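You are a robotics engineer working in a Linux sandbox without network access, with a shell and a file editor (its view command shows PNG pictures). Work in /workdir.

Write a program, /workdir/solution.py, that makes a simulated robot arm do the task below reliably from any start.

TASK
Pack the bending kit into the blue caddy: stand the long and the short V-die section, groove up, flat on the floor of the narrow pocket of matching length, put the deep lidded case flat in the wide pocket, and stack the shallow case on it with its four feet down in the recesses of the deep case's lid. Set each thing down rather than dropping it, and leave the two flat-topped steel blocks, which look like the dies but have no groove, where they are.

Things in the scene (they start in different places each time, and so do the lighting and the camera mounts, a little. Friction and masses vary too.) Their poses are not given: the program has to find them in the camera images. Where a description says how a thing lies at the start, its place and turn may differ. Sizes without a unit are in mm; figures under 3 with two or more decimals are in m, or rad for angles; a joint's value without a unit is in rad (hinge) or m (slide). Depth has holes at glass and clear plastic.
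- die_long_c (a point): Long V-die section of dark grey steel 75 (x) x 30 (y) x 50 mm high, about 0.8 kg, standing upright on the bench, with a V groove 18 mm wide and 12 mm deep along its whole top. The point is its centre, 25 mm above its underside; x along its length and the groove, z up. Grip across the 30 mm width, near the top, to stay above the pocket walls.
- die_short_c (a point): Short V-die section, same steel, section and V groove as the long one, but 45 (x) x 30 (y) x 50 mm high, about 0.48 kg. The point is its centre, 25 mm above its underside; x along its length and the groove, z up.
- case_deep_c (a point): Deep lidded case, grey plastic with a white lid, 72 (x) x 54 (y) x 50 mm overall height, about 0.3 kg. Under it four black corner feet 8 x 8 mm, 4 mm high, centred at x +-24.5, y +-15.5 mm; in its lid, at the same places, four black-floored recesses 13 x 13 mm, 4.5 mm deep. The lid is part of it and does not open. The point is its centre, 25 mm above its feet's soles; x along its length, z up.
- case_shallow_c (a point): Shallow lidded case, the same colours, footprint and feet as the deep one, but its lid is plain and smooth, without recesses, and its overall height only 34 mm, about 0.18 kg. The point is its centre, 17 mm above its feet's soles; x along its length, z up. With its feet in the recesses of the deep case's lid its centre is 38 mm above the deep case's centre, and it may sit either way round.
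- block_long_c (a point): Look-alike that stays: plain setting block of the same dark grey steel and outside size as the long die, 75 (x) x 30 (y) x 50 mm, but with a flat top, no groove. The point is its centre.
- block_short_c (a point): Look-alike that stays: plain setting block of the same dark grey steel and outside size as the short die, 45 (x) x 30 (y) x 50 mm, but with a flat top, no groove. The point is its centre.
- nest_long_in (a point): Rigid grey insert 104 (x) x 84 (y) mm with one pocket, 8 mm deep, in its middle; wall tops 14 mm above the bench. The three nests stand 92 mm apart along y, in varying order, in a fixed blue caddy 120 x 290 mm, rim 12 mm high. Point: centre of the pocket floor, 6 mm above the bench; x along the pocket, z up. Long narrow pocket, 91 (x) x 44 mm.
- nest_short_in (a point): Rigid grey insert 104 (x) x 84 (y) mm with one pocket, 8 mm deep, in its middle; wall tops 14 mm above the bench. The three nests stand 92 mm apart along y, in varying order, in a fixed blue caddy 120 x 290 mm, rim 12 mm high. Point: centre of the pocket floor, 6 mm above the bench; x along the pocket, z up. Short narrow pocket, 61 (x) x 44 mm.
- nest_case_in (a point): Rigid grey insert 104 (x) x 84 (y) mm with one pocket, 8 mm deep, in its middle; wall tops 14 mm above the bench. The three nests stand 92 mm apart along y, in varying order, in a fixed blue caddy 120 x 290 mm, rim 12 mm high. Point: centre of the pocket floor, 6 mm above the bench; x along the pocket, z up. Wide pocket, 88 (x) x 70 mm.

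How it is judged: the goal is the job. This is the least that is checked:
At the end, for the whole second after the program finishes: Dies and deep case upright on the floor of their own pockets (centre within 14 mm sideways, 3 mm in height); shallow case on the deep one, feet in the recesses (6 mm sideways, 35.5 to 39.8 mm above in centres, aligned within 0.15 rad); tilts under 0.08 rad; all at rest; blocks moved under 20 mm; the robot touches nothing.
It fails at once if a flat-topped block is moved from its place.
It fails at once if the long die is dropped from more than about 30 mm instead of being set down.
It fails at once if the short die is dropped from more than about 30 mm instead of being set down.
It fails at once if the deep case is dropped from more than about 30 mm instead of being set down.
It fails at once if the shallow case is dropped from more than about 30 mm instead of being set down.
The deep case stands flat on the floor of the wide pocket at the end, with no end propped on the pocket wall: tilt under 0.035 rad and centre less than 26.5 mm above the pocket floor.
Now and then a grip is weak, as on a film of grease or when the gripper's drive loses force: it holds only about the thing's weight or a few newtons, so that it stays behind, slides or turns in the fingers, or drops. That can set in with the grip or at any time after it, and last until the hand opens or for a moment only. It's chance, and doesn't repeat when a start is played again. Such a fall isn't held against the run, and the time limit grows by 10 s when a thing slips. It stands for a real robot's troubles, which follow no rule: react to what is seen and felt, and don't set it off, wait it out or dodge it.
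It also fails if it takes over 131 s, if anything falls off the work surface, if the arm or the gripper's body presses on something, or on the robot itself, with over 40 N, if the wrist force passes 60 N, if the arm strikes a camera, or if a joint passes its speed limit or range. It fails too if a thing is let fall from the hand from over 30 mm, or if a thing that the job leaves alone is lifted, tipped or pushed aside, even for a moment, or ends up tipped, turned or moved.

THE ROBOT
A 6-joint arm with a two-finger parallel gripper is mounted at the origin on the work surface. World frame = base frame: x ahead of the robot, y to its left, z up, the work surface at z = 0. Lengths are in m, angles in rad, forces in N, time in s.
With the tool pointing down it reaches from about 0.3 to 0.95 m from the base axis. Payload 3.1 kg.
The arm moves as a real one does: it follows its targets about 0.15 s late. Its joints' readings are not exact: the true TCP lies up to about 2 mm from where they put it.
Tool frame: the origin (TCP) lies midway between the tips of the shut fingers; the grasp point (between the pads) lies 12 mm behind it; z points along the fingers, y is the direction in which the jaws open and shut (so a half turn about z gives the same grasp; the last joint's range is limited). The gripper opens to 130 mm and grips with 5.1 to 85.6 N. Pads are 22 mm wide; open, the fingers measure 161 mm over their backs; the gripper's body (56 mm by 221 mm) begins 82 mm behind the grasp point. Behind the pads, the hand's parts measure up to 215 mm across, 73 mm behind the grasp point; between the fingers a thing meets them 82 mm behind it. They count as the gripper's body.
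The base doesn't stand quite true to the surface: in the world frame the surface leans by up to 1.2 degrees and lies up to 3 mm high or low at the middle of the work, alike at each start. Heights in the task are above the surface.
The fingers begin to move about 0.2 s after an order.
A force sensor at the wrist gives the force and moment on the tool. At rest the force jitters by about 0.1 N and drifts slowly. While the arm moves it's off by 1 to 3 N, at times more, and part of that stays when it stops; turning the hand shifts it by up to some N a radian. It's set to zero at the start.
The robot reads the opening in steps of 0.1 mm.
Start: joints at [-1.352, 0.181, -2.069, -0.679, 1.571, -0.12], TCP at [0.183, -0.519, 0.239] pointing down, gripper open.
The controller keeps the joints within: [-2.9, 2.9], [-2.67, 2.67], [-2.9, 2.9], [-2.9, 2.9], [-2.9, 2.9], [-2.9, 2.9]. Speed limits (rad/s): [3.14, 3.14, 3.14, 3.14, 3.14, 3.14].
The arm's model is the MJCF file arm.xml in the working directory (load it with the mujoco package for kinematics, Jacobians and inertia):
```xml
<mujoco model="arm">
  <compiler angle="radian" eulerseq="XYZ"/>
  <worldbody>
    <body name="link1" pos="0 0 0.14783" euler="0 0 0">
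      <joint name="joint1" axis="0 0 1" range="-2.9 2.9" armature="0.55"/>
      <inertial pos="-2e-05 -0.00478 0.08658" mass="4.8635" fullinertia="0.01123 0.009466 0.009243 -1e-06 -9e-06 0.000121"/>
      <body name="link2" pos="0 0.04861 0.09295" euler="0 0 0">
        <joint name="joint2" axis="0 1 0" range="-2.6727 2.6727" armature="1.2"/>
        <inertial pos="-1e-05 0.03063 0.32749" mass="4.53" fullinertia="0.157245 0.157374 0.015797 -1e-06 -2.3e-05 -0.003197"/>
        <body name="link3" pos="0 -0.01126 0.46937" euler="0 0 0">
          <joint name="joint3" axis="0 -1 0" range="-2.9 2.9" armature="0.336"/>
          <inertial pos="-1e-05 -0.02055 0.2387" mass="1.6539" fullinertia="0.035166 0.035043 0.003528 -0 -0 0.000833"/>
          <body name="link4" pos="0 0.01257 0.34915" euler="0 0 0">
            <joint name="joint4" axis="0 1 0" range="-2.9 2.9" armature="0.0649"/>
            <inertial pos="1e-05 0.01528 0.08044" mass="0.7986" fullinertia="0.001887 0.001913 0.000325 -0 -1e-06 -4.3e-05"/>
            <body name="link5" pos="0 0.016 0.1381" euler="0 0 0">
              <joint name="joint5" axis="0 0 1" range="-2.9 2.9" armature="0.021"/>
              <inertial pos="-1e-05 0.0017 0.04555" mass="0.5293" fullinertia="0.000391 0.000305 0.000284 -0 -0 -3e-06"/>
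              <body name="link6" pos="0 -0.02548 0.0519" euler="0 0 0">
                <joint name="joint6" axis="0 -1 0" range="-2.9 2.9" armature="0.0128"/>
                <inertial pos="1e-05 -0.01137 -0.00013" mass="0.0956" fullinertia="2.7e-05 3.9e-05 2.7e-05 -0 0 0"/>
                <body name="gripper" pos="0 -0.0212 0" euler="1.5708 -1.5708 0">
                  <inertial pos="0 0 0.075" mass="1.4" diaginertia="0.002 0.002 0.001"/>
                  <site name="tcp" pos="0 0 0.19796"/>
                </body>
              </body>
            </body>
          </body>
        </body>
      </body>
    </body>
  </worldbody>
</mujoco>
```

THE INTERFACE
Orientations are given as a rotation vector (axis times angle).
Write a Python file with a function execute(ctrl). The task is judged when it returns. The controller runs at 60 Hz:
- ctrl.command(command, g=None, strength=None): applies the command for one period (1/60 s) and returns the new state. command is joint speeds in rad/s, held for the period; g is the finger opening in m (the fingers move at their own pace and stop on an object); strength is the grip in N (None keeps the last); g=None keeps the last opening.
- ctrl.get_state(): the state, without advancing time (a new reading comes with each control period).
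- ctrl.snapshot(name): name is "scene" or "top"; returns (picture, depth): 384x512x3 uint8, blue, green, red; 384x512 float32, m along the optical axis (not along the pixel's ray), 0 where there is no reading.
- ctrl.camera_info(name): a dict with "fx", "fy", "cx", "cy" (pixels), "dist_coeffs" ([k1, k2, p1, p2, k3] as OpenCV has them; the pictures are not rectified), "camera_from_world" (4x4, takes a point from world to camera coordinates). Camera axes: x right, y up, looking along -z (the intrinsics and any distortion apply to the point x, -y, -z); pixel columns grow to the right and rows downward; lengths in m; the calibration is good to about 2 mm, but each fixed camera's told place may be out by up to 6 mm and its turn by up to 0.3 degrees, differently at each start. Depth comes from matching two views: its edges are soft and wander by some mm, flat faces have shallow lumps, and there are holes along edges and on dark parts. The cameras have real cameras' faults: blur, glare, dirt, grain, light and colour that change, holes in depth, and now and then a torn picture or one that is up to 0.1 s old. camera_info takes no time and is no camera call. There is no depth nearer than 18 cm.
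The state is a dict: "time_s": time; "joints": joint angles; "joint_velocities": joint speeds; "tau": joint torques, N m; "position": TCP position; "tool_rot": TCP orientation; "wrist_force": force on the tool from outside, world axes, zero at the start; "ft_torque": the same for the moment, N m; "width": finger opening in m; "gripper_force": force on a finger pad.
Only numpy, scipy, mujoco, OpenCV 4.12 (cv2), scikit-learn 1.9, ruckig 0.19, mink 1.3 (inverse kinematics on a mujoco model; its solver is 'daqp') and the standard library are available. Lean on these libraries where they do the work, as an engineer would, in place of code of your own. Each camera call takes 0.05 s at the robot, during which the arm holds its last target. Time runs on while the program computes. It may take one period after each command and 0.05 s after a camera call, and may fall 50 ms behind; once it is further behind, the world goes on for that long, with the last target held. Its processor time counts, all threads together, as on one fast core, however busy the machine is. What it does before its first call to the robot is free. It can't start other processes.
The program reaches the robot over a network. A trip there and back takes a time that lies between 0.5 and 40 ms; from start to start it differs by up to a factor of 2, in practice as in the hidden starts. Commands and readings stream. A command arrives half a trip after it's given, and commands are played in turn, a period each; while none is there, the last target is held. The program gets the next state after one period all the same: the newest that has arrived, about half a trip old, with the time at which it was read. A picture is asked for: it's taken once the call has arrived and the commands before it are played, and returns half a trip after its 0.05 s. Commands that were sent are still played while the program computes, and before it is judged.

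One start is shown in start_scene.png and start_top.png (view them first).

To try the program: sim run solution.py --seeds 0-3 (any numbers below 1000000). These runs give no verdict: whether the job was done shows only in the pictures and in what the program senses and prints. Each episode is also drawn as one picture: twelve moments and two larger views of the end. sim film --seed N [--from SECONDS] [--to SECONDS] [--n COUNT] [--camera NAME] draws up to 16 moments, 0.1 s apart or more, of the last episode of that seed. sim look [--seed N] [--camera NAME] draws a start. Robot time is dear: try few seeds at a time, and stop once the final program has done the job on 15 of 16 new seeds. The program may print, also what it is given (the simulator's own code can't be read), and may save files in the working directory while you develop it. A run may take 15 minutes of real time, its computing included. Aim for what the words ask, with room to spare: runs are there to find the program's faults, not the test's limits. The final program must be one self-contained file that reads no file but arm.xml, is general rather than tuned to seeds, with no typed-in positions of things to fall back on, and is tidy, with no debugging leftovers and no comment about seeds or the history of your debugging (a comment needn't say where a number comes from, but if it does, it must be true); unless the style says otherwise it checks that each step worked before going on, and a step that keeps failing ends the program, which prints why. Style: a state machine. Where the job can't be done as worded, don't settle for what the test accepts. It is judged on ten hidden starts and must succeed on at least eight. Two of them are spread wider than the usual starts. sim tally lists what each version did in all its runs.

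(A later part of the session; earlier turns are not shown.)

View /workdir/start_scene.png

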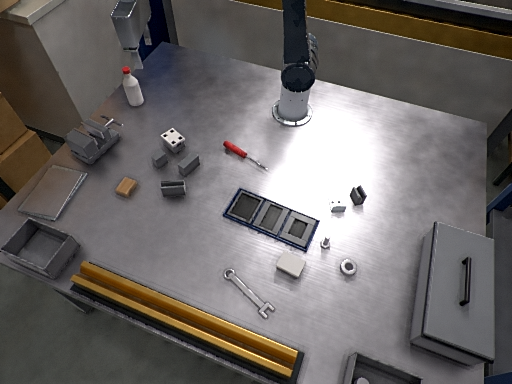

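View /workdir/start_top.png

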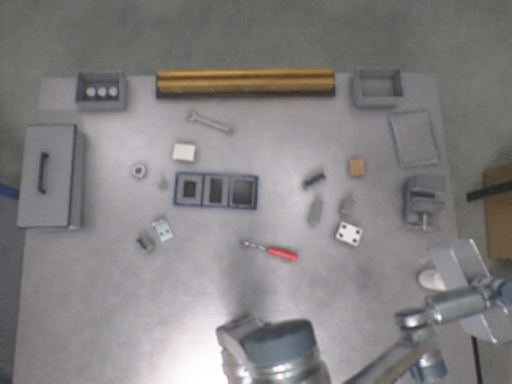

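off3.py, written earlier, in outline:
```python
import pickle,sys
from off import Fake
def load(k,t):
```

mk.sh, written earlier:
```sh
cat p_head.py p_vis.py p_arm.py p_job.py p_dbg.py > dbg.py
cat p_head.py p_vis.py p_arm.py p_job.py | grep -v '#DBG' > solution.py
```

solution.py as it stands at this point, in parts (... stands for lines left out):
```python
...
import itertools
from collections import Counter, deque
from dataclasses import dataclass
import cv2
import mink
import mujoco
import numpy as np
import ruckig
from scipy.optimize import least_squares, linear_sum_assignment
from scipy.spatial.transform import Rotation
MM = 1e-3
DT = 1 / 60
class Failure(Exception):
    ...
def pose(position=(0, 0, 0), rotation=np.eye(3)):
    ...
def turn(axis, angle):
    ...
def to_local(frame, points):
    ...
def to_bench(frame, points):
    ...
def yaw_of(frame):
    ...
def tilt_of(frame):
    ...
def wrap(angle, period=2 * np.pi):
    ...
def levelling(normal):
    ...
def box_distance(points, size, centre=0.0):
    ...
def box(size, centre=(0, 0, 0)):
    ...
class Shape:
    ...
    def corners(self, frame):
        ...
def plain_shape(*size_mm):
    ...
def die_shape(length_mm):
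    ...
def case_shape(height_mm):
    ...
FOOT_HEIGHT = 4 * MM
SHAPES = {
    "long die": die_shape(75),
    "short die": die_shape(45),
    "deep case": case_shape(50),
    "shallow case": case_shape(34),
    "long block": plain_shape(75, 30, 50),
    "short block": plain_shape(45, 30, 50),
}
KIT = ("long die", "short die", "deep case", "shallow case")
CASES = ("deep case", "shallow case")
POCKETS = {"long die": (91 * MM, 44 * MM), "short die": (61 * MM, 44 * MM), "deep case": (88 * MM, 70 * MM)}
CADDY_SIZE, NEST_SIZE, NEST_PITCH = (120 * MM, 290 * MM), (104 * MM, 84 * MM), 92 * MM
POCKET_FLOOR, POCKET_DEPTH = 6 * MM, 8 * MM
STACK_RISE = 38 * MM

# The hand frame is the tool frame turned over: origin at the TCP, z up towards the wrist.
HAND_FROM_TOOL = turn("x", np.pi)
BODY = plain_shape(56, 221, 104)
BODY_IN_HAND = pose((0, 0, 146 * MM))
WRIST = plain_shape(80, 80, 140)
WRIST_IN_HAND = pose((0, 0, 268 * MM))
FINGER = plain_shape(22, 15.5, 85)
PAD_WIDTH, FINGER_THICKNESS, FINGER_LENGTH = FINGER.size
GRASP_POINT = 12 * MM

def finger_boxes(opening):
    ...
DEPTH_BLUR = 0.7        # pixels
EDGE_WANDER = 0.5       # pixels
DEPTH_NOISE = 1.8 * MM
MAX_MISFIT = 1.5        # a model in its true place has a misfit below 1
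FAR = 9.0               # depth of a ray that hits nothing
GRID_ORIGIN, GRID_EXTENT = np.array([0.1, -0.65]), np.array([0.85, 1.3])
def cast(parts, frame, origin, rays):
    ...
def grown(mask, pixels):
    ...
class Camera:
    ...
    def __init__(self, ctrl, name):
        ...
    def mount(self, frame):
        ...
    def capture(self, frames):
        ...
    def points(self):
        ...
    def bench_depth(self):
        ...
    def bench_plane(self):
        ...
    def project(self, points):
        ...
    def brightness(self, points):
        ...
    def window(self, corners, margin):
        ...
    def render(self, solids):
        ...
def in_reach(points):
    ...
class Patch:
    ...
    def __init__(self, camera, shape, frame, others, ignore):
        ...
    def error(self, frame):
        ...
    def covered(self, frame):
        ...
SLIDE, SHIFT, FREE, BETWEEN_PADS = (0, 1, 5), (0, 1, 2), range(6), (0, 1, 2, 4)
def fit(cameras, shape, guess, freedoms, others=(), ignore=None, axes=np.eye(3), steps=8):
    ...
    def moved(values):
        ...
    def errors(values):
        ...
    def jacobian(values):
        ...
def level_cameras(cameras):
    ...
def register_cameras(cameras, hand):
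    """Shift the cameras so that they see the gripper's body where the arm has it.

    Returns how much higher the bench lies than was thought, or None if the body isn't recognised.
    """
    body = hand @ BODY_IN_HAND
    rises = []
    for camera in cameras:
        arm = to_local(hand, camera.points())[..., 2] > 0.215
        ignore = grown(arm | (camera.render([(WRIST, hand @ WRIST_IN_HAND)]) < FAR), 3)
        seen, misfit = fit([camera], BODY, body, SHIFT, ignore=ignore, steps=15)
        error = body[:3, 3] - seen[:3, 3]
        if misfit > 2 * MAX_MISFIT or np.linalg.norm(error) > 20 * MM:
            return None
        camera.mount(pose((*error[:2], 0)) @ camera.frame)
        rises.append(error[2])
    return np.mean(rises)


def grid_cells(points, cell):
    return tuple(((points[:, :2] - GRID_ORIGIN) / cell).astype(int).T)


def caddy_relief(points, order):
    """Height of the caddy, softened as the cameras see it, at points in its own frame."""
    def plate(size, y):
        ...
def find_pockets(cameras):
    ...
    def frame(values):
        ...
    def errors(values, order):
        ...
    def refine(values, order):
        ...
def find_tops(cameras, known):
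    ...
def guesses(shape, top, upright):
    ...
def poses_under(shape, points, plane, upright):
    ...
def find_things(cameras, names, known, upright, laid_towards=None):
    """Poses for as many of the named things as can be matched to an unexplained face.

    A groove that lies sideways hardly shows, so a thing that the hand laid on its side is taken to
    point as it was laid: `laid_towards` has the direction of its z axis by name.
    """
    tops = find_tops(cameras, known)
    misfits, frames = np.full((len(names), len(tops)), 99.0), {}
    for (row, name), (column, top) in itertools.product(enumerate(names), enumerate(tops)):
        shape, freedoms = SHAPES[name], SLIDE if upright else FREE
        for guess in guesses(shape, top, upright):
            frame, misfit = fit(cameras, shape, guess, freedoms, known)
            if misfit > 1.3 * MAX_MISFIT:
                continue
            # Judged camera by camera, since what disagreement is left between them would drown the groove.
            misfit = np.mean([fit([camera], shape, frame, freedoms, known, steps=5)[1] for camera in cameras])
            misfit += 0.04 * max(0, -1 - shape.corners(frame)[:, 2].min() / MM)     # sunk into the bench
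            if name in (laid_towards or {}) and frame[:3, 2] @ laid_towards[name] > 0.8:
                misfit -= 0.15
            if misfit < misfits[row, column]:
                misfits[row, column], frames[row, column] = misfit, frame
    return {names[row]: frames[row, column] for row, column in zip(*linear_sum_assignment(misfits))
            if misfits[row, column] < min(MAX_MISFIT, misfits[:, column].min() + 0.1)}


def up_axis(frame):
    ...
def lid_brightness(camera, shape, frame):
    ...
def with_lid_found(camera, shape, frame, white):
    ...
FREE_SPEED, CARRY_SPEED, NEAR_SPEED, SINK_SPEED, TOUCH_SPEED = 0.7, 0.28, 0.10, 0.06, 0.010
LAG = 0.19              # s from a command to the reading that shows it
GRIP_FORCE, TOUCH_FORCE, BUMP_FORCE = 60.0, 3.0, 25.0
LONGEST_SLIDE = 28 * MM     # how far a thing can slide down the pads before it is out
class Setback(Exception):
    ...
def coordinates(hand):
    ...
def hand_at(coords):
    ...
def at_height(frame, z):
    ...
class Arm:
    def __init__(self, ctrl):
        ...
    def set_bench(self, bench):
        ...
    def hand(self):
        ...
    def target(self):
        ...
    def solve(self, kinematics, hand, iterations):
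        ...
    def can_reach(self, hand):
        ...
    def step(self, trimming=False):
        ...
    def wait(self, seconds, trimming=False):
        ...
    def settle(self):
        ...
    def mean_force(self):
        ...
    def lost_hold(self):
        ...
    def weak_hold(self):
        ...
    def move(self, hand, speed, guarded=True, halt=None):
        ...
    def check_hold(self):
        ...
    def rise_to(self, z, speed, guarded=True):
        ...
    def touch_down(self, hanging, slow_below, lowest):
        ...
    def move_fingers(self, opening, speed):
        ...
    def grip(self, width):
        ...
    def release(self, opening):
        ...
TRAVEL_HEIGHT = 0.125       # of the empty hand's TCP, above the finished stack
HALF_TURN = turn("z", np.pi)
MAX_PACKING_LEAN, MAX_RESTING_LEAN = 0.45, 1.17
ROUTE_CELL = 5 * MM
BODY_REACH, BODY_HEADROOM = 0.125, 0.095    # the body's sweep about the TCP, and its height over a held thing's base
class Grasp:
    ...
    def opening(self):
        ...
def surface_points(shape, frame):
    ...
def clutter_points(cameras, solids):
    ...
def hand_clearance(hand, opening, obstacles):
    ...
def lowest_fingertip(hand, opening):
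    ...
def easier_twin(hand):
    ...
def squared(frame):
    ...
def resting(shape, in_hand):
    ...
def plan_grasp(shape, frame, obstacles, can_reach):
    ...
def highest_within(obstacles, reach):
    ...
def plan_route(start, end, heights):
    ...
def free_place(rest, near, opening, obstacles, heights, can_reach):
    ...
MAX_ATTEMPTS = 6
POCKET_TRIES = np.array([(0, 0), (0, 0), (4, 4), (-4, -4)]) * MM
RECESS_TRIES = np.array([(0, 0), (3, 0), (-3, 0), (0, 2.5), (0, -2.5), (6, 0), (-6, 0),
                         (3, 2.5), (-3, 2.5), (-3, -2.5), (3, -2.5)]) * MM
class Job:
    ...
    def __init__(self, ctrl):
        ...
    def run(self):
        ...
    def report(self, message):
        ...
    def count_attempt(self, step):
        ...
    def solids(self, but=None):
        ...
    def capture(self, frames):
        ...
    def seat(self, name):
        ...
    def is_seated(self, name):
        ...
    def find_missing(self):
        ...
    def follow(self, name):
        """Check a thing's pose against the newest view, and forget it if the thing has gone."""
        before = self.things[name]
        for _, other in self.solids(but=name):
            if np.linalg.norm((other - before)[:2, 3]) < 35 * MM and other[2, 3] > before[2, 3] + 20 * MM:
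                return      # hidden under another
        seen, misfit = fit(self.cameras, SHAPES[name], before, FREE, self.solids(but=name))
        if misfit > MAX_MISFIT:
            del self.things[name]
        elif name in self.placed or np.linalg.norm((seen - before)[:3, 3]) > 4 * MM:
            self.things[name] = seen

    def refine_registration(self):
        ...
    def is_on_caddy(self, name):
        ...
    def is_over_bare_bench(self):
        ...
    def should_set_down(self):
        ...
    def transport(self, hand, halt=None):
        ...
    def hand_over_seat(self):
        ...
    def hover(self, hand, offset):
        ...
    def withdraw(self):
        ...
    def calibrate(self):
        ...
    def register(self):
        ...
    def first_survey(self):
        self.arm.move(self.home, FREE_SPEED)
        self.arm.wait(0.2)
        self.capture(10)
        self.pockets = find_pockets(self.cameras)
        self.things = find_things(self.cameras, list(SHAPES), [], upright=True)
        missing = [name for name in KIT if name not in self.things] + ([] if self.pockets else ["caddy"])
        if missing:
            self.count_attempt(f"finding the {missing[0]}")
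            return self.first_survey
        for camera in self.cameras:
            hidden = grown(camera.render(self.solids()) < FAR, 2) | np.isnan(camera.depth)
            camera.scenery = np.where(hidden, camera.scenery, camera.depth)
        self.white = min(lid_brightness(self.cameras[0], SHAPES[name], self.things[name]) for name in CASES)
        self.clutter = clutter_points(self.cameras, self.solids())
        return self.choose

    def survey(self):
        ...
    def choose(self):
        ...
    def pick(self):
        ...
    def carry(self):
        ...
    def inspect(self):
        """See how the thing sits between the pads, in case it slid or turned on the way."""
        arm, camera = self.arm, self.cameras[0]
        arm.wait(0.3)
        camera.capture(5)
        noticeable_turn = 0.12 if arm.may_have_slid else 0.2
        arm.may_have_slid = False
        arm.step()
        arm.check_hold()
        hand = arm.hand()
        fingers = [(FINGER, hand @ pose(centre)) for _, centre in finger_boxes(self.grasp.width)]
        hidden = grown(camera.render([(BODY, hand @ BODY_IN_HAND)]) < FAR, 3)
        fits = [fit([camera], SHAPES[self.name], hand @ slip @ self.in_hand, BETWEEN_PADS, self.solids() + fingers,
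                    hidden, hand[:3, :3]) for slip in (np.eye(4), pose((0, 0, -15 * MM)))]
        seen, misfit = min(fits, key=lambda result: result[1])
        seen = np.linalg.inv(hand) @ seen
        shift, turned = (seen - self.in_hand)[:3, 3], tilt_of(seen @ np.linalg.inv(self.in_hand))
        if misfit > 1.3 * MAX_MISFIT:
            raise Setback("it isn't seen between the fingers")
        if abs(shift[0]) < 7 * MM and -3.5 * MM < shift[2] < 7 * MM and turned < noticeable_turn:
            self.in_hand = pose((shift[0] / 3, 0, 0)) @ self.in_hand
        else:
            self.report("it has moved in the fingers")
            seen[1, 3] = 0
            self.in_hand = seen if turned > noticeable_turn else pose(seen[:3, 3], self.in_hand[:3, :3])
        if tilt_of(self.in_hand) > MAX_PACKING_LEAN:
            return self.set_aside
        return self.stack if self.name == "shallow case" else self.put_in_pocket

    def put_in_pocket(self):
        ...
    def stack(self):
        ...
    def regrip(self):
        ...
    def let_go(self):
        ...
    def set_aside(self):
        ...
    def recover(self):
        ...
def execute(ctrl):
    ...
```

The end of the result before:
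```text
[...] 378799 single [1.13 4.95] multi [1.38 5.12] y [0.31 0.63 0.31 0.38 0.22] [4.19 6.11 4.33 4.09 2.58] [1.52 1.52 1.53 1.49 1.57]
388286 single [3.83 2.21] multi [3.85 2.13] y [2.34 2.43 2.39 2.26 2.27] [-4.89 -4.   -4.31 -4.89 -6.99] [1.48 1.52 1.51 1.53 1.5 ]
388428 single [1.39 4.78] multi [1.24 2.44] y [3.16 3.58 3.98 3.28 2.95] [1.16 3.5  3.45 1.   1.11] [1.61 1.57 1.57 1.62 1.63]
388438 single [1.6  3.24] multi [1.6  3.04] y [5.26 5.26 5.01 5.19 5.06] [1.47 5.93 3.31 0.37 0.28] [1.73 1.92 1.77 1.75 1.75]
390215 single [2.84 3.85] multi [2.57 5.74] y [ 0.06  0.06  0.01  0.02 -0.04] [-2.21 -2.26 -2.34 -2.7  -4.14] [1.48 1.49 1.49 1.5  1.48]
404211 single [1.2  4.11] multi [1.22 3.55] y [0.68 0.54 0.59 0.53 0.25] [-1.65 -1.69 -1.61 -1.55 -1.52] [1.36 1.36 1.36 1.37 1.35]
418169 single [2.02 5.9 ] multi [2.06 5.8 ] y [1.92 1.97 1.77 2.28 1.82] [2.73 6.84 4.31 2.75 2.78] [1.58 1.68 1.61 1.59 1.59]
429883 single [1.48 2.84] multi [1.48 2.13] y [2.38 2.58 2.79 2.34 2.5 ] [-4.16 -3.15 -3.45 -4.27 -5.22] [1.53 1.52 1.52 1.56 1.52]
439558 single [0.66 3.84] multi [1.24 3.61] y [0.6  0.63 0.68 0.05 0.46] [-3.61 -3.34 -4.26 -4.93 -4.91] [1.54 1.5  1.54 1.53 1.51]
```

```bash
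cd /workdir; cat > off7.py <<'E'
from off3 import *
import glob
seen=set();D=[]
for fn in sorted(glob.glob('data/run*.pkl')):
    try:d=pickle.load(open(fn,'rb'))
    except Exception:continue
    V=d['views'];key=d['info']['top']['camera_from_world'].tobytes()
    if V[0][1]>.1 or key in seen or len(V)<7:continue
    seen.add(key)
    cams=[Camera(Fake(d),n) for n in('scene','top')];T=V[6][6]
    if len(T)<5:continue
    off=[];ig=[]
    for i,c in enumerate(cams):
        v=V[4+i];c.mount(V[2+i][2]);c.depth=v[3];c.scenery=c.bench_depth();sh=(v[2]-V[2+i][2])[:3,3]
        c.mount(v[2])
        off.append(np.mean([(fit([c],SHAPES[n],f,SLIDE,[(SHAPES[m],g) for m,g in T.items() if m!=n])[0]-f)[:2,3] for n,f in T.items()],0)-sh[:2])
        v=V[2+i];c.mount(v[2]);c.depth=v[3];hand=v[5]
        ig.append(grown((to_local(hand,c.points())[...,2]>.215)|(c.render([(WRIST,hand@WRIST_IN_HAND)])<FAR),3))
    D.append((cams,hand,ig,(off[1]-off[0])*1000))
for W,L,H in[(56,221,104),(56,218,104),(56,215,104),(54,218,104),(54,215,104),(56,224,104),(58,221,104),(56,221,110),(56,221,98),(54,217,110)]:
    B=plain_shape(W,L,H);R=[]
    for cams,hand,ig,true in D:
        body=hand@pose((0,0,.198-H/2000));o=[]
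        for c,g in zip(cams,ig):
            s,m=fit([c],B,body,SHIFT,ignore=g,steps=15);o.append(np.r_[(body-s)[:3,3]*1000,m])
        R.append(np.r_[(o[0]-o[1])[:2]-true,o[0],o[1]])
    print(W,L,H,np.mean(R,0),np.std(R,0)[:2])
cams,hand,ig,_=D[0];r=[]
for c,g in zip(cams,ig):
    s,m=fit([c],BODY,hand@BODY_IN_HAND,SHIFT,ignore=g,steps=15);p=Patch(c,BODY,s,[],g);e=np.zeros(p.seen.shape);e[p.valid]=p.error(s)
    r.append(cv2.resize(cv2.applyColorMap(np.clip(e*25+128,0,255).astype('u1'),cv2.COLORMAP_TURBO),(800,600),interpolation=cv2.INTER_NEAREST))
cv2.imwrite('o.png',np.hstack(r))
E
python off7.py
```

View /workdir/o.png

```text
56 221 104 [ 1.59  3.37  2.15  2.12  0.86  1.41  0.53 -1.87  0.98  1.55] [0.75 1.11]
56 218 104 [ 1.54  1.87  2.13  0.98  0.79  1.43  0.57 -1.51  0.88  1.59] [0.77 1.91]
56 215 104 [ 1.46 -0.29  2.06 -0.27  0.71  1.47  0.58 -0.59  0.88  1.65] [0.74 1.88]
54 218 104 [ 0.45  1.48  1.29  0.76  0.32  1.39  0.82 -1.33  0.63  1.57] [0.75 1.52]
54 215 104 [ 0.3  -0.4   1.23 -0.44  0.28  1.44  0.91 -0.65  0.52  1.63] [0.65 1.45]
56 224 104 [ 1.7   4.9   2.18  3.26  0.95  1.42  0.46 -2.26  1.07  1.55] [0.68 1.14]
58 221 104 [ 2.95  3.58  3.03  2.27  1.04  1.47  0.06 -1.93  1.17  1.64] [0.91 1.16]
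56 221 110 [ 2.01  3.69  2.31  2.45  0.62  1.56  0.28 -1.85  0.96  1.63] [0.89 1.21]
56 221 98 [ 0.99  3.31  1.81  2.    1.22  1.34  0.81 -1.93  0.98  1.49] [0.78 1.11]
54 217 110 [ 0.81  1.22  1.46  0.66  0.14  1.56  0.63 -1.18  0.53  1.67] [0.76 1.6 ]
```

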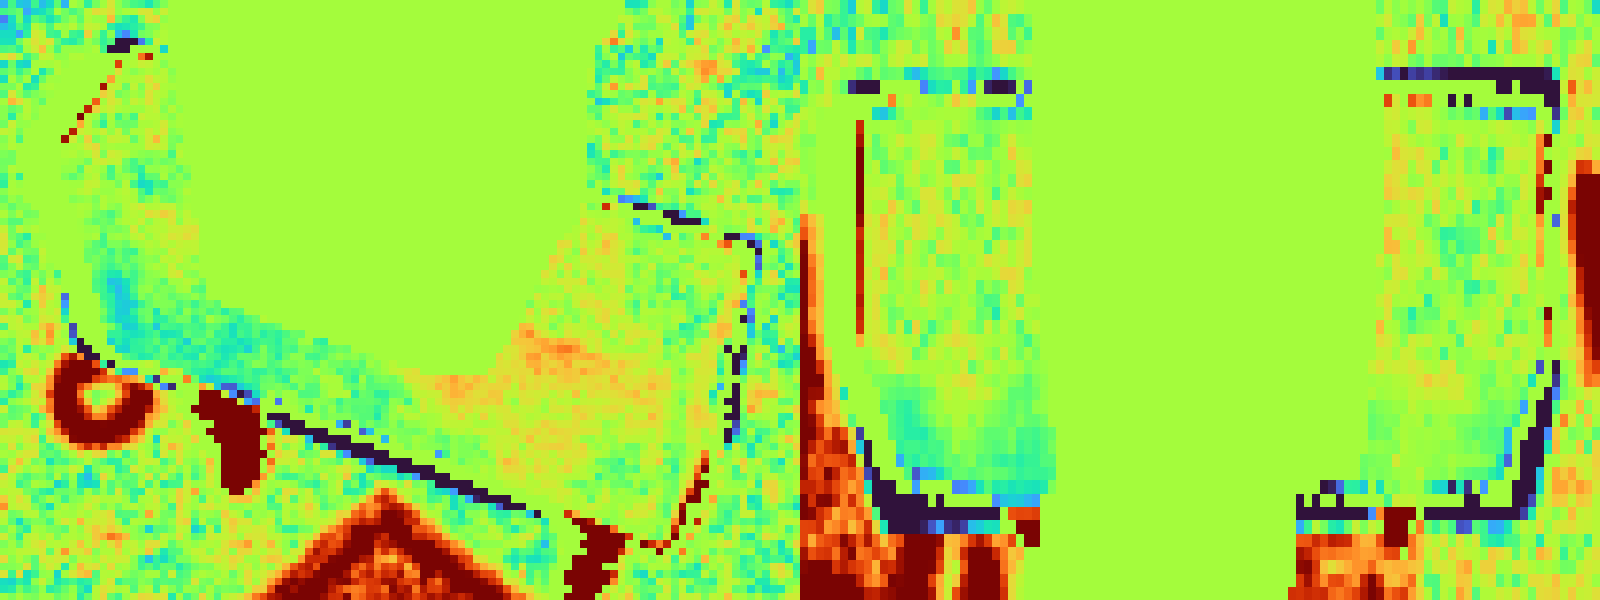

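```bash
cd /workdir; python - <<'E'
s=open('p_head.py').read()
s=s.replace("BODY_IN_HAND = ","SEEN_BODY = plain_shape(54, 215, 104)       # the box that best matches the tapered body in depth pictures\nBODY_IN_HAND = ")
open('p_head.py','w').write(s)
s=open('p_vis.py').read()
s=s.replace("fit([camera], BODY, body","fit([camera], SEEN_BODY, body").replace("misfit > 1.3 * MAX_MISFIT","misfit > 1.5 * MAX_MISFIT")
s=s.replace('''def grid_cells''','''def align_cameras(cameras, things):
    """Slide and turn the cameras until they agree on where the things stand; returns the agreed poses."""
    def refit(views):
        return {name: fit(views, SHAPES[name], frame, SLIDE,
                          [(SHAPES[other], things[other]) for other in things if other != name])[0]
                for name, frame in things.items()}

    places = np.array([[complex(*frame[:2, 3]) for frame in refit([camera]).values()] for camera in cameras])
    agreed = places.mean(axis=0)
    for camera, seen in zip(cameras, places):
        yaw = np.angle(np.vdot(seen - seen.mean(), agreed - agreed.mean()))
        shift = agreed.mean() - seen.mean() * np.exp(1j * yaw)
        print("   align", camera.name, round(yaw * 1000, 1), np.round((agreed.mean() - seen.mean()) / MM, 1))  #DBG
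        camera.mount(pose((shift.real, shift.imag, 0)) @ turn("z", yaw) @ camera.frame)
    return refit(cameras)


def grid_cells''')
open('p_vis.py','w').write(s)
s=open('p_job.py').read()
s=s.replace('''        self.pockets = find_pockets(self.cameras)
        self.things = find_things(self.cameras, list(SHAPES), [], upright=True)
        missing = [name for name in KIT if name not in self.things] + ([] if self.pockets else ["caddy"])
        if missing:
            self.count_attempt(f"finding the {missing[0]}")
            return self.first_survey
''','''        things = find_things(self.cameras, list(SHAPES), [], upright=True)
        missing = [name for name in KIT if name not in things]
        if missing:
            self.count_attempt(f"finding the {missing[0]}")
            return self.first_survey
        self.things = align_cameras(self.cameras, things)
        self.pockets = find_pockets(self.cameras)
        if not self.pockets:
            self.count_attempt("finding the caddy")
            return self.first_survey
''')
s=s.replace('''        if misfit > MAX_MISFIT:
            del''','''        if name == self.name: print("   follow", round(misfit, 2))  #DBG
        if misfit > MAX_MISFIT:
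            del''')
open('p_job.py','w').write(s)
E
sh mk.sh; sed -n '/^# -* planning/,$p' solution.py; sim run dbg.py --seeds 111,0,2,3 > out.txt; grep -v "printed\|white\|drawn" out.txt
```

```text
# ---------------------------------------------------------------- planning

TRAVEL_HEIGHT = 0.125       # of the empty hand's TCP, above the finished stack
HALF_TURN = turn("z", np.pi)
MAX_PACKING_LEAN, MAX_RESTING_LEAN = 0.45, 1.17
ROUTE_CELL = 5 * MM
BODY_REACH, BODY_HEADROOM = 0.125, 0.095    # the body's sweep about the TCP, and its height over a held thing's base


@dataclass
class Grasp:
    hand: np.ndarray
    width: float
    slack: float            # room between each open finger and the thing
    margin: float           # the smaller of that and the room between the hand and anything else
    score: float

    @property
    def opening(self):
        return self.width + 2 * self.slack


def surface_points(shape, frame):
    axes = [np.linspace(-side / 2, side / 2, int(side / (4 * MM)) + 1) for side in shape.size]
    points = np.stack(np.meshgrid(*axes), axis=-1).reshape(-1, 3)
    return to_bench(frame, points[box_distance(points, shape.size) > -1 * MM])


def clutter_points(cameras, solids):
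    """Everything that stands or lies on the bench, apart from the given solids."""
    clouds = []
    for camera in cameras:
        points = camera.points()
        height = points[..., 2]
        raised = (height > 7 * MM) | (cv2.blur(np.clip(height, -5 * MM, 7 * MM), (5, 5)) > 3.5 * MM)
        clouds.append(points[in_reach(points) & raised & (height < 0.2) & ~grown(camera.render(solids) < FAR, 2)])
    return np.concatenate(clouds)


def hand_clearance(hand, opening, obstacles):
    local = to_local(hand, obstacles)
    body_with_carriages = BODY.size + (0, 0, 18 * MM)
    boxes = finger_boxes(opening) + [(body_with_carriages, BODY_IN_HAND[:3, 3]), (WRIST.size, WRIST_IN_HAND[:3, 3])]
    return min(box_distance(local, size, centre).min(initial=1.0) for size, centre in boxes)


def lowest_fingertip(hand, opening):
    return hand[2, 3] - np.abs(hand[2, :2]) @ (PAD_WIDTH / 2, opening / 2 + FINGER_THICKNESS)


def easier_twin(hand):
    """The hand pose or its half-turned twin, whichever turns the wrist less."""
    return min(hand, hand @ HALF_TURN, key=lambda option: abs(wrap(yaw_of(option) - np.arctan2(*option[1::-1, 3]))))


def squared(frame):
    """The pose, turned the least so that one of its axes points straight up."""
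    axis, sign = up_axis(frame)
    return pose(frame[:3, 3], levelling(sign * frame[:3, axis]).T @ frame[:3, :3])


def resting(shape, in_hand):
    """How to set a held thing on the bench as nearly upright as the hand can lean.

    Returns the hand's pose, without place and yaw, and the upward share of the thing's z axis.
    """
    options = []
    for axis, sign in itertools.product(range(3), (-1, 1)):
        up = sign * in_hand[:3, axis]
        lean = np.arctan2(-up[0], up[2])
        if abs(up[1]) < 0.5 and abs(lean) < MAX_RESTING_LEAN:
            hand = turn("y", lean)
            hand[2, 3] = -shape.corners(hand @ in_hand)[:, 2].min()
            options.append((hand, sign * (axis == 2)))
    return max(options, key=lambda option: option[1] - 0.01 * tilt_of(option[0]))


def plan_grasp(shape, frame, obstacles, can_reach):
    """The roomiest grasp, or None. A standing thing is taken by preference across its width and at
    its middle; a toppled one with the hand leaning, so that leaning the other way stands it up."""
    obstacles = obstacles[np.linalg.norm(obstacles[:, :2] - frame[:2, 3], axis=1) < 0.2]
    up, sign = up_axis(frame)
    toppled = tilt_of(frame) > MAX_PACKING_LEAN
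    height = max(5 * MM, shape.size[up] / 2 - 16 * MM)
    grasps = []
    for jaws, lean in itertools.product({0, 1, 2} - {up}, (0, -0.45, 0.45) if toppled else (0,)):
        y, z = np.eye(3)[jaws], sign * np.eye(3)[up]
        base = frame @ pose(rotation=np.c_[np.cross(y, z), y, z])
        width, face = shape.size[jaws], shape.size[3 - jaws - up]
        for shift, lift in itertools.product(np.array([0, -6, 6, -12, 12]) * MM, (0, 4 * MM, 8 * MM)):
            hand = easier_twin(base @ pose((shift, 0, height + lift)) @ turn("y", lean) @ pose((0, 0, -GRASP_POINT)))
            if abs(shift) > face / 2 - 8 * MM or tilt_of(hand) > 0.7:
                continue
            rest, uprightness = resting(shape, np.linalg.inv(hand) @ frame)
            if min(lowest_fingertip(option, width + 22 * MM) for option in (hand, rest)) < 6 * MM:
                continue
            preference = 8 * MM * uprightness - 3 * MM * (jaws != 1) - 0.15 * (abs(shift) + lift)
            for slack in np.array([11, 8, 6, 4]) * MM:
                margin = min(slack, hand_clearance(hand, width + 2 * slack, obstacles))
                if margin > 1 * MM:
                    grasps.append(Grasp(hand, width, slack, margin, min(margin, 8 * MM) + 0.05 * slack + preference))
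    grasps.sort(key=lambda grasp: -grasp.score)
    return next((grasp for grasp in grasps if tilt_of(grasp.hand) < 0.1 or can_reach(grasp.hand)), None)


def highest_within(obstacles, reach):
    """Map of the height of the tallest obstacle within `reach` of each cell."""
    heights = np.zeros(np.ceil(GRID_EXTENT / ROUTE_CELL).astype(int), np.float32)
    np.maximum.at(heights, grid_cells(obstacles, ROUTE_CELL), obstacles[:, 2].astype(np.float32))
    across = 2 * int(np.ceil(reach / ROUTE_CELL)) + 1
    return cv2.dilate(heights, cv2.getStructuringElement(cv2.MORPH_ELLIPSE, (across, across)))


def plan_route(start, end, heights):
    """A way from one hand pose to another that passes over as little as it can.

    Returns the hand poses to go through and the height of the tallest thing under the way.
    """
    start, end = coordinates(start), coordinates(end)
    shares = np.linspace(0, 1, 30)[:, None]
    routes = []
    for share, radius in [(0.5, None), *itertools.product((0.1, 0.3, 0.5, 0.7, 0.9), np.arange(0.36, 0.76, 0.03))]:
        via = start + share * (end - start)
        via[1] = radius or via[1]
        path = np.r_[start + shares * (via - start), via + shares * (end - via)]
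        xy = path[:, 1:2] * np.c_[np.cos(path[:, 0]), np.sin(path[:, 0])]
        if radius and not in_reach(xy).all():
            continue
        under = heights[grid_cells(xy, ROUTE_CELL)]
        cost = np.linalg.norm(np.diff(xy, axis=0), axis=1) @ (1 + under[1:] / (10 * MM)) + 8 * under.max()
        routes.append((cost + 0.15, [via, end], under.max()) if radius else (cost, [end], under.max()))
    _, stops, tallest = min(routes, key=lambda route: route[0])
    return [hand_at(stop) for stop in stops], tallest


def free_place(rest, near, opening, obstacles, heights, can_reach):
    """The resting hand pose over the nearest bare patch of bench, with the jaws pointing at the base."""
    spots = [(radius * np.cos(azimuth), radius * np.sin(azimuth), 0)
             for azimuth in np.arange(-0.9, 0.91, 0.04) for radius in np.arange(0.42, 0.73, 0.02)]
    spots = np.array([spot for spot in spots if abs(spot[1]) < 0.48])
    spots = spots[heights[grid_cells(spots, ROUTE_CELL)] == 0]
    for spot in spots[np.argsort(np.linalg.norm(spots[:, :2] - near[:2, 3], axis=1))]:
        nearby = obstacles[np.linalg.norm(obstacles - spot, axis=1) < 0.35]
        azimuth = np.arctan2(spot[1], spot[0])
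        for yaw in sorted((azimuth - np.pi / 2, azimuth + np.pi / 2), key=lambda yaw: abs(wrap(yaw - yaw_of(near)))):
            hand = pose(spot) @ turn("z", yaw) @ rest
            if hand_clearance(hand, opening, nearby) > 15 * MM and can_reach(hand):
                return hand
    raise Failure("there is no free place on the bench to set the thing down")


# ---------------------------------------------------------------- the job

MAX_ATTEMPTS = 6
POCKET_TRIES = np.array([(0, 0), (0, 0), (4, 4), (-4, -4)]) * MM
RECESS_TRIES = np.array([(0, 0), (3, 0), (-3, 0), (0, 2.5), (0, -2.5), (6, 0), (-6, 0),
                         (3, 2.5), (-3, 2.5), (-3, -2.5), (3, -2.5)]) * MM


class Job:
    """The state machine: each state is a method that returns the next state, or None at the end.

    calibrate > register > first_survey > choose > pick > carry > inspect > put_in_pocket or stack >
    let_go > survey > choose ... A toppled or weakly held thing goes to set_aside, a Setback to recover.
    """

    def __init__(self, ctrl):
        self.arm = Arm(ctrl)
        self.cameras = [Camera(ctrl, "scene"), Camera(ctrl, "top")]
        self.home = self.pockets = self.clutter = self.white = None
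        self.things = {}            # name -> pose as last seen
        self.placed = {}            # name -> (pose it was set down in, direction of the jaws then)
        self.laid_towards = {}      # name -> direction of its z axis, if the hand laid it on its side
        self.attempts = Counter()
        self.name = self.grasp = self.in_hand = self.obstacles = self.heights = None    # of the thing in work
        self.pocket_tries = 0

    def run(self):
        state = self.calibrate
        while state:
            try:
                state = state()
            except Setback as setback:
                self.report(setback)
                state = self.recover

    def report(self, message):
        print(f"[{self.arm.state['time_s']:5.1f} s] {self.name or 'job'}: {message}")

    def count_attempt(self, step):
        self.attempts[step] += 1
        if self.attempts[step] > MAX_ATTEMPTS:
            raise Failure(f"{step} didn't work in {MAX_ATTEMPTS} attempts")

    def solids(self, but=None):
        return [(SHAPES[name], frame) for name, frame in self.things.items() if name != but]

    def capture(self, frames):
        for camera in self.cameras:
            camera.capture(frames)

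    def seat(self, name):
        """The pose in which a thing belongs."""
        if name != "shallow case":
            return self.pockets[name] @ pose((0, 0, SHAPES[name].size[2] / 2))
        (deep, jaws), seen = self.placed["deep case"], self.things["deep case"]
        offset = (seen - deep)[:3, 3] * (1, 1, 0)
        if np.linalg.norm(offset) > 5 * MM or abs(wrap(yaw_of(seen) - yaw_of(deep), np.pi)) > 0.07:
            return pose((*seen[:2, 3], deep[2, 3] + STACK_RISE)) @ turn("z", yaw_of(seen))
        offset -= jaws * (offset @ jaws)        # between the jaws, the arm knows better than the cameras
        return pose(offset / 2 + (0, 0, STACK_RISE)) @ deep

    def is_seated(self, name):
        """Whether the cameras show the thing level, low and inside its place."""
        if name == "shallow case" and "deep case" not in self.placed:
            return False
        seen, seat = self.things[name], self.seat(name)
        offset = to_local(seat, seen[:3, 3])
        if name == "shallow case":
            offset[:2] -= to_local(seat, self.things["deep case"][:3, 3])[:2]
            room, headroom = 6 * MM, 1.5 * MM
        else:
            room, headroom = (POCKETS[name] - SHAPES[name].size[:2]) / 2 - 0.5 * MM, 2.5 * MM
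        return bool(np.all(np.abs(offset[:2]) < room) and -5 * MM < offset[2] < headroom and tilt_of(seen) < 0.17
                    and abs(wrap(yaw_of(seen) - yaw_of(seat), np.pi)) < 0.14)

    def find_missing(self):
        """Search for the things of the kit whose poses aren't known; returns whether all now are."""
        missing = [name for name in KIT if name not in self.things]
        if missing:
            for name, frame in find_things(self.cameras, missing, self.solids(), False, self.laid_towards).items():
                if name in CASES:
                    frame = with_lid_found(self.cameras[0], SHAPES[name], frame, self.white)
                self.things[name] = frame
        return all(name in self.things for name in KIT)

    def follow(self, name):
        """Check a thing's pose against the newest view, and forget it if the thing has gone."""
        before = self.things[name]
        for _, other in self.solids(but=name):
            if np.linalg.norm((other - before)[:2, 3]) < 35 * MM and other[2, 3] > before[2, 3] + 20 * MM:
                return      # hidden under another
        seen, misfit = fit(self.cameras, SHAPES[name], before, FREE, self.solids(but=name))
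        if misfit > MAX_MISFIT:
            del self.things[name]
        elif name in self.placed or np.linalg.norm((seen - before)[:3, 3]) > 4 * MM:
            self.things[name] = seen

    def refine_registration(self):
        """The jaws centred the thing just set down: if the cameras see it elsewhere, meet them halfway."""
        frame, jaws = self.placed[self.name]
        error = (self.things[self.name] - frame)[:3, 3] @ jaws
        if abs(error) < 5 * MM:
            shift = jaws * (1, 1, 0) * error / 2
            self.arm.set_bench(self.arm.bench @ pose(-shift))
            self.placed = {name: (pose(shift) @ frame, jaws) for name, (frame, jaws) in self.placed.items()}

    def is_on_caddy(self, name):
        return any(box_distance(to_local(pocket, self.things[name][:3, 3]), (*NEST_SIZE, 1)) < 25 * MM
                   for pocket in self.pockets.values())

    def is_over_bare_bench(self):
        position = self.arm.target()[None, :3, 3]
        return bool(in_reach(position)[0] and self.heights[grid_cells(position, ROUTE_CELL)][0] == 0)

    def should_set_down(self):
        return self.arm.weak_hold() and self.is_over_bare_bench()

    def transport(self, hand, halt=None):
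        """Lift the held thing and take it to above a hand pose; returns whether it got there."""
        arm = self.arm
        stops, tallest = plan_route(arm.target(), hand, self.heights)
        height = tallest + LONGEST_SLIDE - SHAPES[self.name].corners(self.in_hand)[:, 2].min()
        if max(tilt_of(hand), tilt_of(arm.target())) > 0.2:
            height = max(height + 15 * MM, TRAVEL_HEIGHT)
        height = max(height, self.grasp.hand[2, 3] + LONGEST_SLIDE + 5 * MM)
        return (arm.move(at_height(arm.target(), height), NEAR_SPEED, halt=halt)
                and all(arm.move(at_height(stop, height), CARRY_SPEED, halt=halt) for stop in stops))

    def hand_over_seat(self):
        seat, inverse = self.seat(self.name), np.linalg.inv(self.in_hand)
        return max(seat @ inverse, seat @ HALF_TURN @ inverse,
                   key=lambda hand: np.cos(yaw_of(hand) - np.arctan2(seat[1, 3], seat[0, 3])))

    def hover(self, hand, offset):
        """Go level to above a hand pose, offset in the seat's plane; returns the upward force there."""
        self.arm.move(at_height(pose(self.seat(self.name)[:3, :2] @ offset) @ hand, self.arm.coords[2]), CARRY_SPEED)
        self.arm.settle()
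        return self.arm.mean_force()[2]

    def withdraw(self):
        """Take the empty hand out along the fingers, and up."""
        arm = self.arm
        if tilt_of(arm.target()) > 0.1:
            arm.move(arm.target() @ pose((0, 0, 55 * MM)), CARRY_SPEED, guarded=False)
        arm.rise_to(max(TRAVEL_HEIGHT, arm.coords[2] + 30 * MM), CARRY_SPEED, guarded=False)

    # ---- states

    def calibrate(self):
        self.capture(3)
        self.arm.set_bench(level_cameras(self.cameras))
        self.home = self.arm.target()
< truncated lines 304-378 >
...               if grasp.margin > 6 * MM:
                    break
        if not options:
            self.count_attempt(f"finding room for the fingers beside the {name}")
            return self.survey
        self.name, self.grasp, self.obstacles = max(options, key=lambda option: option[1].margin)
        self.count_attempt(f"packing the {self.name}")
        return self.pick

    def pick(self):
        arm, grasp, shape = self.arm, self.grasp, SHAPES[self.name]
        self.in_hand, self.pocket_tries = np.linalg.inv(grasp.hand) @ self.things[self.name], 0
        corners = shape.corners(self.in_hand)
        reach = max(np.hypot(*corners[:, :2].T).max(), grasp.width / 2 + FINGER_THICKNESS)
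        self.heights = np.maximum(highest_within(self.obstacles, reach + 10 * MM),
                                  highest_within(self.obstacles, BODY_REACH) - BODY_HEADROOM)
        arm.opening = grasp.opening
        above = grasp.hand @ pose((0, 0, corners[:, 2].max() + 14 * MM))
        arm.move(at_height(above, max(TRAVEL_HEIGHT + 0.08 * tilt_of(above), above[2, 3])), FREE_SPEED)
        arm.move(above, FREE_SPEED)
        arm.settle()
        arm.move(grasp.hand, NEAR_SPEED)
        arm.wait(0.15)
        arm.grip(grasp.width)
        while arm.weak_hold():
            self.report("the grip is weak; gripping again")
            self.count_attempt(f"gripping the {self.name} firmly")
            arm.release(grasp.width + grasp.slack)
            arm.grip(grasp.width)
        del self.things[self.name]
        self.laid_towards.pop(self.name, None)
        has_seat = self.name != "shallow case" or "deep case" in self.placed
        return self.carry if has_seat and tilt_of(self.in_hand) < MAX_PACKING_LEAN - 0.01 else self.set_aside

    def carry(self):
        """Take the thing to above its seat, turned so that the hand doesn't hide it from the scene camera."""
        hand = self.hand_over_seat()
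        view = (self.cameras[0].origin - hand[:3, 3])[:2]
        if abs(hand[:2, 0] @ view) < 0.6 * np.linalg.norm(view):
            hand = easier_twin(hand @ turn("z", np.pi / 2))
        if self.transport(hand, self.should_set_down):
            return self.inspect
        self.report("the grip weakened on the way")
        self.count_attempt(f"carrying the {self.name}")
        return self.set_aside if self.arm.weak_hold() else self.carry

    def inspect(self):
        """See how the thing sits between the pads, in case it slid or turned on the way."""
        arm, camera = self.arm, self.cameras[0]
        arm.wait(0.3)
        camera.capture(5)
        noticeable_turn = 0.12 if arm.may_have_slid else 0.2
        arm.may_have_slid = False
        arm.step()
        arm.check_hold()
        hand = arm.hand()
        fingers = [(FINGER, hand @ pose(centre)) for _, centre in finger_boxes(self.grasp.width)]
        hidden = grown(camera.render([(BODY, hand @ BODY_IN_HAND)]) < FAR, 3)
        fits = [fit([camera], SHAPES[self.name], hand @ slip @ self.in_hand, BETWEEN_PADS, self.solids() + fingers,
                    hidden, hand[:3, :3]) for slip in (np.eye(4), pose((0, 0, -15 * MM)))]
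        seen, misfit = min(fits, key=lambda result: result[1])
        seen = np.linalg.inv(hand) @ seen
        shift, turned = (seen - self.in_hand)[:3, 3], tilt_of(seen @ np.linalg.inv(self.in_hand))
        if misfit > 1.3 * MAX_MISFIT:
            raise Setback("it isn't seen between the fingers")
        if abs(shift[0]) < 7 * MM and -3.5 * MM < shift[2] < 7 * MM and turned < noticeable_turn:
            self.in_hand = pose((shift[0] / 3, 0, 0)) @ self.in_hand
        else:
            self.report("it has moved in the fingers")
            seen[1, 3] = 0
            self.in_hand = seen if turned > noticeable_turn else pose(seen[:3, 3], self.in_hand[:3, :3])
        if tilt_of(self.in_hand) > MAX_PACKING_LEAN:
            return self.set_aside
        return self.stack if self.name == "shallow case" else self.put_in_pocket

    def put_in_pocket(self):
        arm, hand = self.arm, self.hand_over_seat()
        hanging = self.hover(hand, POCKET_TRIES[self.pocket_tries])
        start, floor = arm.coords[2], hand[2, 3]
        height = arm.touch_down(hanging, floor + POCKET_DEPTH, floor - 8 * MM)
        if height is None or height < floor + 0.6 * POCKET_DEPTH:
            return self.let_go
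        self.report("it touched above the pocket's floor")
        self.pocket_tries += 1
        arm.rise_to(start, NEAR_SPEED)
        return self.inspect if self.pocket_tries < len(POCKET_TRIES) else self.set_aside

    def stack(self):
        """Feel the lid's height beside the recesses, then find where the feet sink below it."""
        arm, hand = self.arm, self.hand_over_seat()
        hanging = self.hover(hand, (0, 7 * MM))
        lid = arm.touch_down(hanging, hand[2, 3] + FOOT_HEIGHT, hand[2, 3] - 4 * MM)
        for offset in RECESS_TRIES:
            if lid is None or arm.may_have_slid:
                break
            arm.rise_to(lid + 5 * MM, NEAR_SPEED)
            hanging = self.hover(hand, offset)
            height = arm.touch_down(hanging, lid, lid - 2 * FOOT_HEIGHT)
            if height is None:
                break
            if height < lid - 0.6 * FOOT_HEIGHT and not arm.may_have_slid:
                return self.let_go
        else:
            raise Setback("its feet don't find the recesses")
        return self.regrip

    def regrip(self):
        """The case slides in the fingers, so touch can't be trusted: leave it on the lid and pick it afresh."""
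        self.report("it slid in the fingers while its feet sought the recesses")
        self.arm.release(self.grasp.width + 18 * MM)
        self.withdraw()
        return self.survey

    def let_go(self):
        """Open the hand; the survey that follows has the last word on whether the thing sits right."""
        arm = self.arm
        hand = arm.hand()
        frame = hand @ self.in_hand
        frame = pose((*frame[:2, 3], self.seat(self.name)[2, 3])) @ turn("z", yaw_of(frame))
        self.things[self.name], self.placed[self.name] = frame, (frame, hand[:3, 1])
        arm.release(self.grasp.width + 18 * MM)
        self.withdraw()
        self.report("set down")
        return self.survey

    def set_aside(self):
        """Set the held thing on bare bench, as nearly upright as can be, to be picked afresh."""
        arm = self.arm
        self.count_attempt(f"setting the {self.name} aside")
        rest, uprightness = resting(SHAPES[self.name], self.in_hand)
        opening = arm.held_width + 20 * MM
        if max(tilt_of(self.in_hand), tilt_of(arm.target())) > 0.1 or not self.is_over_bare_bench():
            self.transport(free_place(rest, arm.target(), opening, self.obstacles, self.heights, arm.can_reach))
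        arm.wait(0.25)
        if arm.touch_down(arm.mean_force()[2], rest[2, 3] + 6 * MM, rest[2, 3] - 5 * MM) is None:
            self.report("the bench isn't felt, though the thing must be down")
        if uprightness == 0:
            self.laid_towards[self.name] = (arm.hand() @ self.in_hand)[:3, 2]
        arm.release(opening)
        self.withdraw()
        self.report("set aside")
        return self.survey

    def recover(self):
        """After a Setback: set down whatever is still in the hand, and look again."""
        arm = self.arm
        if self.name is None:
            raise Failure("the arm was obstructed before the job began")
        self.count_attempt(f"recovering with the {self.name}")
        arm.wait(0.5)
        if arm.held_width and arm.state["width"] > 15 * MM:
            arm.held_width = arm.state["width"]
            arm.rise_to(arm.coords[2] + 10 * MM, NEAR_SPEED, guarded=False)
            return self.set_aside
        arm.held_width = None
        if arm.opening == 0 and arm.state["width"] > 15 * MM:
            arm.release(max(self.grasp.opening, arm.state["width"] + 8 * MM))
        self.withdraw()
        return self.survey


def execute(ctrl):
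    cv2.setNumThreads(1)
    try:
        Job(ctrl).run()
    except Failure as failure:
        print(f"Stopped: {failure}")
seed 111: ran (68.63 s, 1.1 s of it while the program computed)
  peaks (forces smoothed over 0.04 s; joint_speed as a share of its limit): {'wrist_N': 9.22, 'joint_speed': 0.41}
       register scene [ 3.5 -0.6 -0. ] 1.4326873540945162
       register top [-1.61  4.52 -0.63] 1.6096211062153225
       align scene -2.4 (-0.5-0.7j)
       align top 2.4 (0.5+0.7j)
       pick long die [369.32 374.54  25.  ] tilt 0.00 w 30 slack 11 margin 11.0 [0. 0. 3.]
       inspect [-2.07  0.91 -1.36] 0.03 [1.   1.03]
       pocket -0.46 [ 0.63 -0.64] 9.9
    [ 20.4 s] long die: set down
       follow 0.58
       seated long die True [ 0.57 -0.5  -0.1 ] 0.009 0.009
       pick short die [460.67 166.07  25.  ] tilt 0.00 w 30 slack 11 margin 11.0 [0. 0. 3.]
       inspect [-0.69 -0.14  0.6 ] 0.01 [0.89 0.96]
       pocket -0.54 [ 0.48 -0.18] 5.6
    [ 34.4 s] short die: set down
       follow 0.61
       seated short die True [-0.44 -0.4  -0.62] 0.027 0.009
       pick deep case [628.32 234.9   25.  ] tilt 0.00 w 54 slack 11 margin 11.0 [0. 0. 3.]
       inspect [-0.58 -0.65  1.32] 0.08 [1.   1.03]
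       pocket -0.65 [ 0.78 -0.1 ] 8.7
    [ 48.7 s] deep case: set down
       follow 0.84
       seated deep case True [ 1.5  -1.02 -1.57] 0.006 -0.003
       pick shallow case [ 450.96 -333.49   17.  ] tilt 0.00 w 54 slack 11 margin 11.0 [0. 0. 7.]
       inspect [-2.37 -0.04 -0.2 ] 0.01 [0.95 1.01]
       lid 4.14 7.4
       recess [0. 0.] -3.95 [0.02 0.37] 4.4
    [ 65.1 s] shallow case: set down
       follow 0.71
       seated shallow case True [ 1.56  0.06 -0.4 ] 0.028 0.016
    [ 66.6 s] job: the kit is packed
    log 457576 weak at []
seed 0: ran (70.27 s, 1.27 s of it while the program computed)
  peaks (forces smoothed over 0.04 s; joint_speed as a share of its limit): {'wrist_N': 8.66, 'joint_speed': 0.41}
       register scene [ 4.25  1.7  -3.32] 1.5021247553453483
       register top [-1.92 -2.09 -1.35] 1.604221795005399
       align scene -0.1 -0.1j
       align top 0.1 (-0+0.1j)
       pick long die [ 555.73 -266.21   25.  ] tilt 0.00 w 30 slack 11 margin 11.0 [0. 0. 3.]
       inspect [ 0.49  2.36 -0.39] 0.02 [0.88 0.81]
       pocket -0.4 [0.45 0.36] 6.5
    [ 18.7 s] long die: set down
       follow 0.66
       seated long die True [ 0.64  0.71 -0.69] 0.009 -0.012
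       pick short die [ 639.1  -174.44   25.  ] tilt 0.00 w 30 slack 11 margin 11.0 [0. 0. 3.]
       inspect [-0.44  2.43  1.34] 0.05 [0.92 0.88]
       pocket -1.18 [0.41 0.34] 5.2
    [ 33.5 s] short die: set down
       follow 0.6
       seated short die True [1.27 1.06 0.24] 0.015 0.02
       pick deep case [544.59 315.23  25.  ] tilt 0.00 w 54 slack 8 margin 8.0 [0. 0. 3.]
    [ 44.5 s] deep case: the grip weakened on the way
       inspect [-3.87 -1.79 -8.97] 0.15 [1.01 1.05]
    [ 46.1 s] deep case: it has moved in the fingers
       pocket 2.09 [ 0.48 -0.39] 7.4
    [ 50.8 s] deep case: set down
       follow 0.87
       seated deep case True [ 2.31  0.09 -0.53] 0.012 -0.019
       pick shallow case [ 486.51 -317.22   17.  ] tilt 0.00 w 54 slack 11 margin 11.0 [0. 0. 7.]
       inspect [-1.75 -0.12  3.5 ] 0.1 [1.05 1.04]
       lid 3.15 6.3
       recess [0. 0.] -3.97 [-0.02  0.22] 4.4
    [ 66.7 s] shallow case: set down
       follow 0.71
       seated shallow case True [-1.15  0.03 -0.02] 0.006 0.002
    [ 68.2 s] job: the kit is packed
    log 458518 weak at [43.9]
seed 2: ran (68.78 s, 1.18 s of it while the program computed)
  peaks (forces smoothed over 0.04 s; joint_speed as a share of its limit): {'wrist_N': 8.26, 'joint_speed': 0.41}
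       register scene [ 1.16 -2.69  1.07] 1.3871285933381265
       register top [-4.26 -2.8   1.03] 1.653024591025763
       align scene 0.4 (0.3+0j)
       align top -0.4 (-0.3-0j)
       pick long die [666.6  135.44  25.  ] tilt 0.00 w 30 slack 11 margin 11.0 [0. 0. 3.]
    [ 11.2 s] long die: the grip is weak; gripping again
    [ 14.4 s] long die: the grip weakened on the way
       inspect [-1.67  1.02 -3.86] 0.02 [1.07 1.06]
    [ 16.2 s] long die: it has moved in the fingers
       pocket 0.95 [ 0.48 -0.07] 10.1
    [ 20.2 s] long die: set down
       follow 0.68
       seated long die True [ 0.54  1.04 -0.06] 0.021 -0.005
       pick short die [ 525.75 -300.89   25.  ] tilt 0.00 w 30 slack 11 margin 8.0 [0. 0. 3.]
       inspect [1.29 1.62 0.61] 0.02 [0.85 0.77]
       pocket -0.43 [0.88 0.41] 7.1
    [ 34.0 s] short die: set down
       follow 0.62
       seated short die True [ 0.03  2.25 -0.73] 0.029 -0.016
       pick deep case [ 613.4  -286.56   25.  ] tilt 0.00 w 54 slack 11 margin 11.0 [0. 0. 3.]
       inspect [-0.54 -1.64  0.97] 0.05 [0.87 0.82]
       pocket -0.88 [ 0.61 -0.37] 8.1
    [ 48.1 s] deep case: set down
       follow 0.81
       seated deep case True [ 0.61 -1.64 -1.4 ] 0.04 0.006
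       pick shallow case [410.01 347.03  17.  ] tilt 0.00 w 54 slack 11 margin 11.0 [0. 0. 7.]
       inspect [ 0.31 -1.51  0.  ] 0.03 [0.87 0.85]
       lid 4.79 7.7
       recess [0. 0.] -3.91 [0.57 0.16] 7.1
    [ 65.2 s] shallow case: set down
       follow 0.67
       seated shallow case True [ 1.49  0.14 -0.07] 0.029 -0.026
    [ 66.7 s] job: the kit is packed
    log 457944 weak at [13.6]
seed 3: ran (67.68 s, 1.25 s of it while the program computed)
  peaks (forces smoothed over 0.04 s; joint_speed as a share of its limit): {'wrist_N': 9.54, 'joint_speed': 0.47}
       register scene [ 1.1  -0.95 -0.4 ] 1.4267576788398888
       register top [-1.67 -0.24 -0.15] 1.6656450954901765
       align scene -2.7 (-0.5-0.7j)
       align top 2.7 (0.5+0.7j)
       pick long die [ 457.75 -165.75   25.  ] tilt 0.00 w 30 slack 11 margin 11.0 [0. 0. 3.]
       inspect [ 0.95 -0.59 -0.65] 0.02 [0.71 0.69]
       pocket 0.49 [ 0.46 -0.33] 6.2
    [ 17.0 s] long die: set down
       follow 0.64
       seated long die True [ 0.85 -2.67 -0.38] 0.018 0.002
       pick short die [ 409.95 -291.4    25.  ] tilt 0.00 w 30 slack 11 margin 11.0 [0. 0. 3.]
       inspect [-0.7   0.13 -0.82] 0.03 [0.92 0.86]
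       pocket 0.47 [ 0.46 -0.06] 5.3
    [ 31.3 s] short die: set down
       follow 0.78
       seated short die True [ 0.42 -1.48 -0.45] 0.042 0.012
       pick deep case [593.61 240.41  25.  ] tilt 0.00 w 54 slack 11 margin 11.0 [0. 0. 3.]
       inspect [-2.95 -1.19  1.8 ] 0.08 [0.8  0.79]
       pocket -0.54 [0.57 0.12] 6.7
    [ 46.1 s] deep case: set down
       follow 0.84
       seated deep case True [-0.16 -0.76 -0.87] 0.009 -0.009
       pick shallow case [441.36 339.14  17.  ] tilt 0.00 w 54 slack 11 margin 11.0 [0. 0. 7.]
       inspect [-1.21 -1.1   1.86] 0.03 [0.89 0.87]
       lid 3.03 7.6
       recess [0. 0.] -3.95 [-0.12  0.03] 3.3
    [ 63.8 s] shallow case: set down
       follow 0.68
       seated shallow case True [ 0.47  0.42 -0.13] 0.004 -0.005
    [ 65.6 s] job: the kit is packed
    log 457815 weak at []
4 run
```

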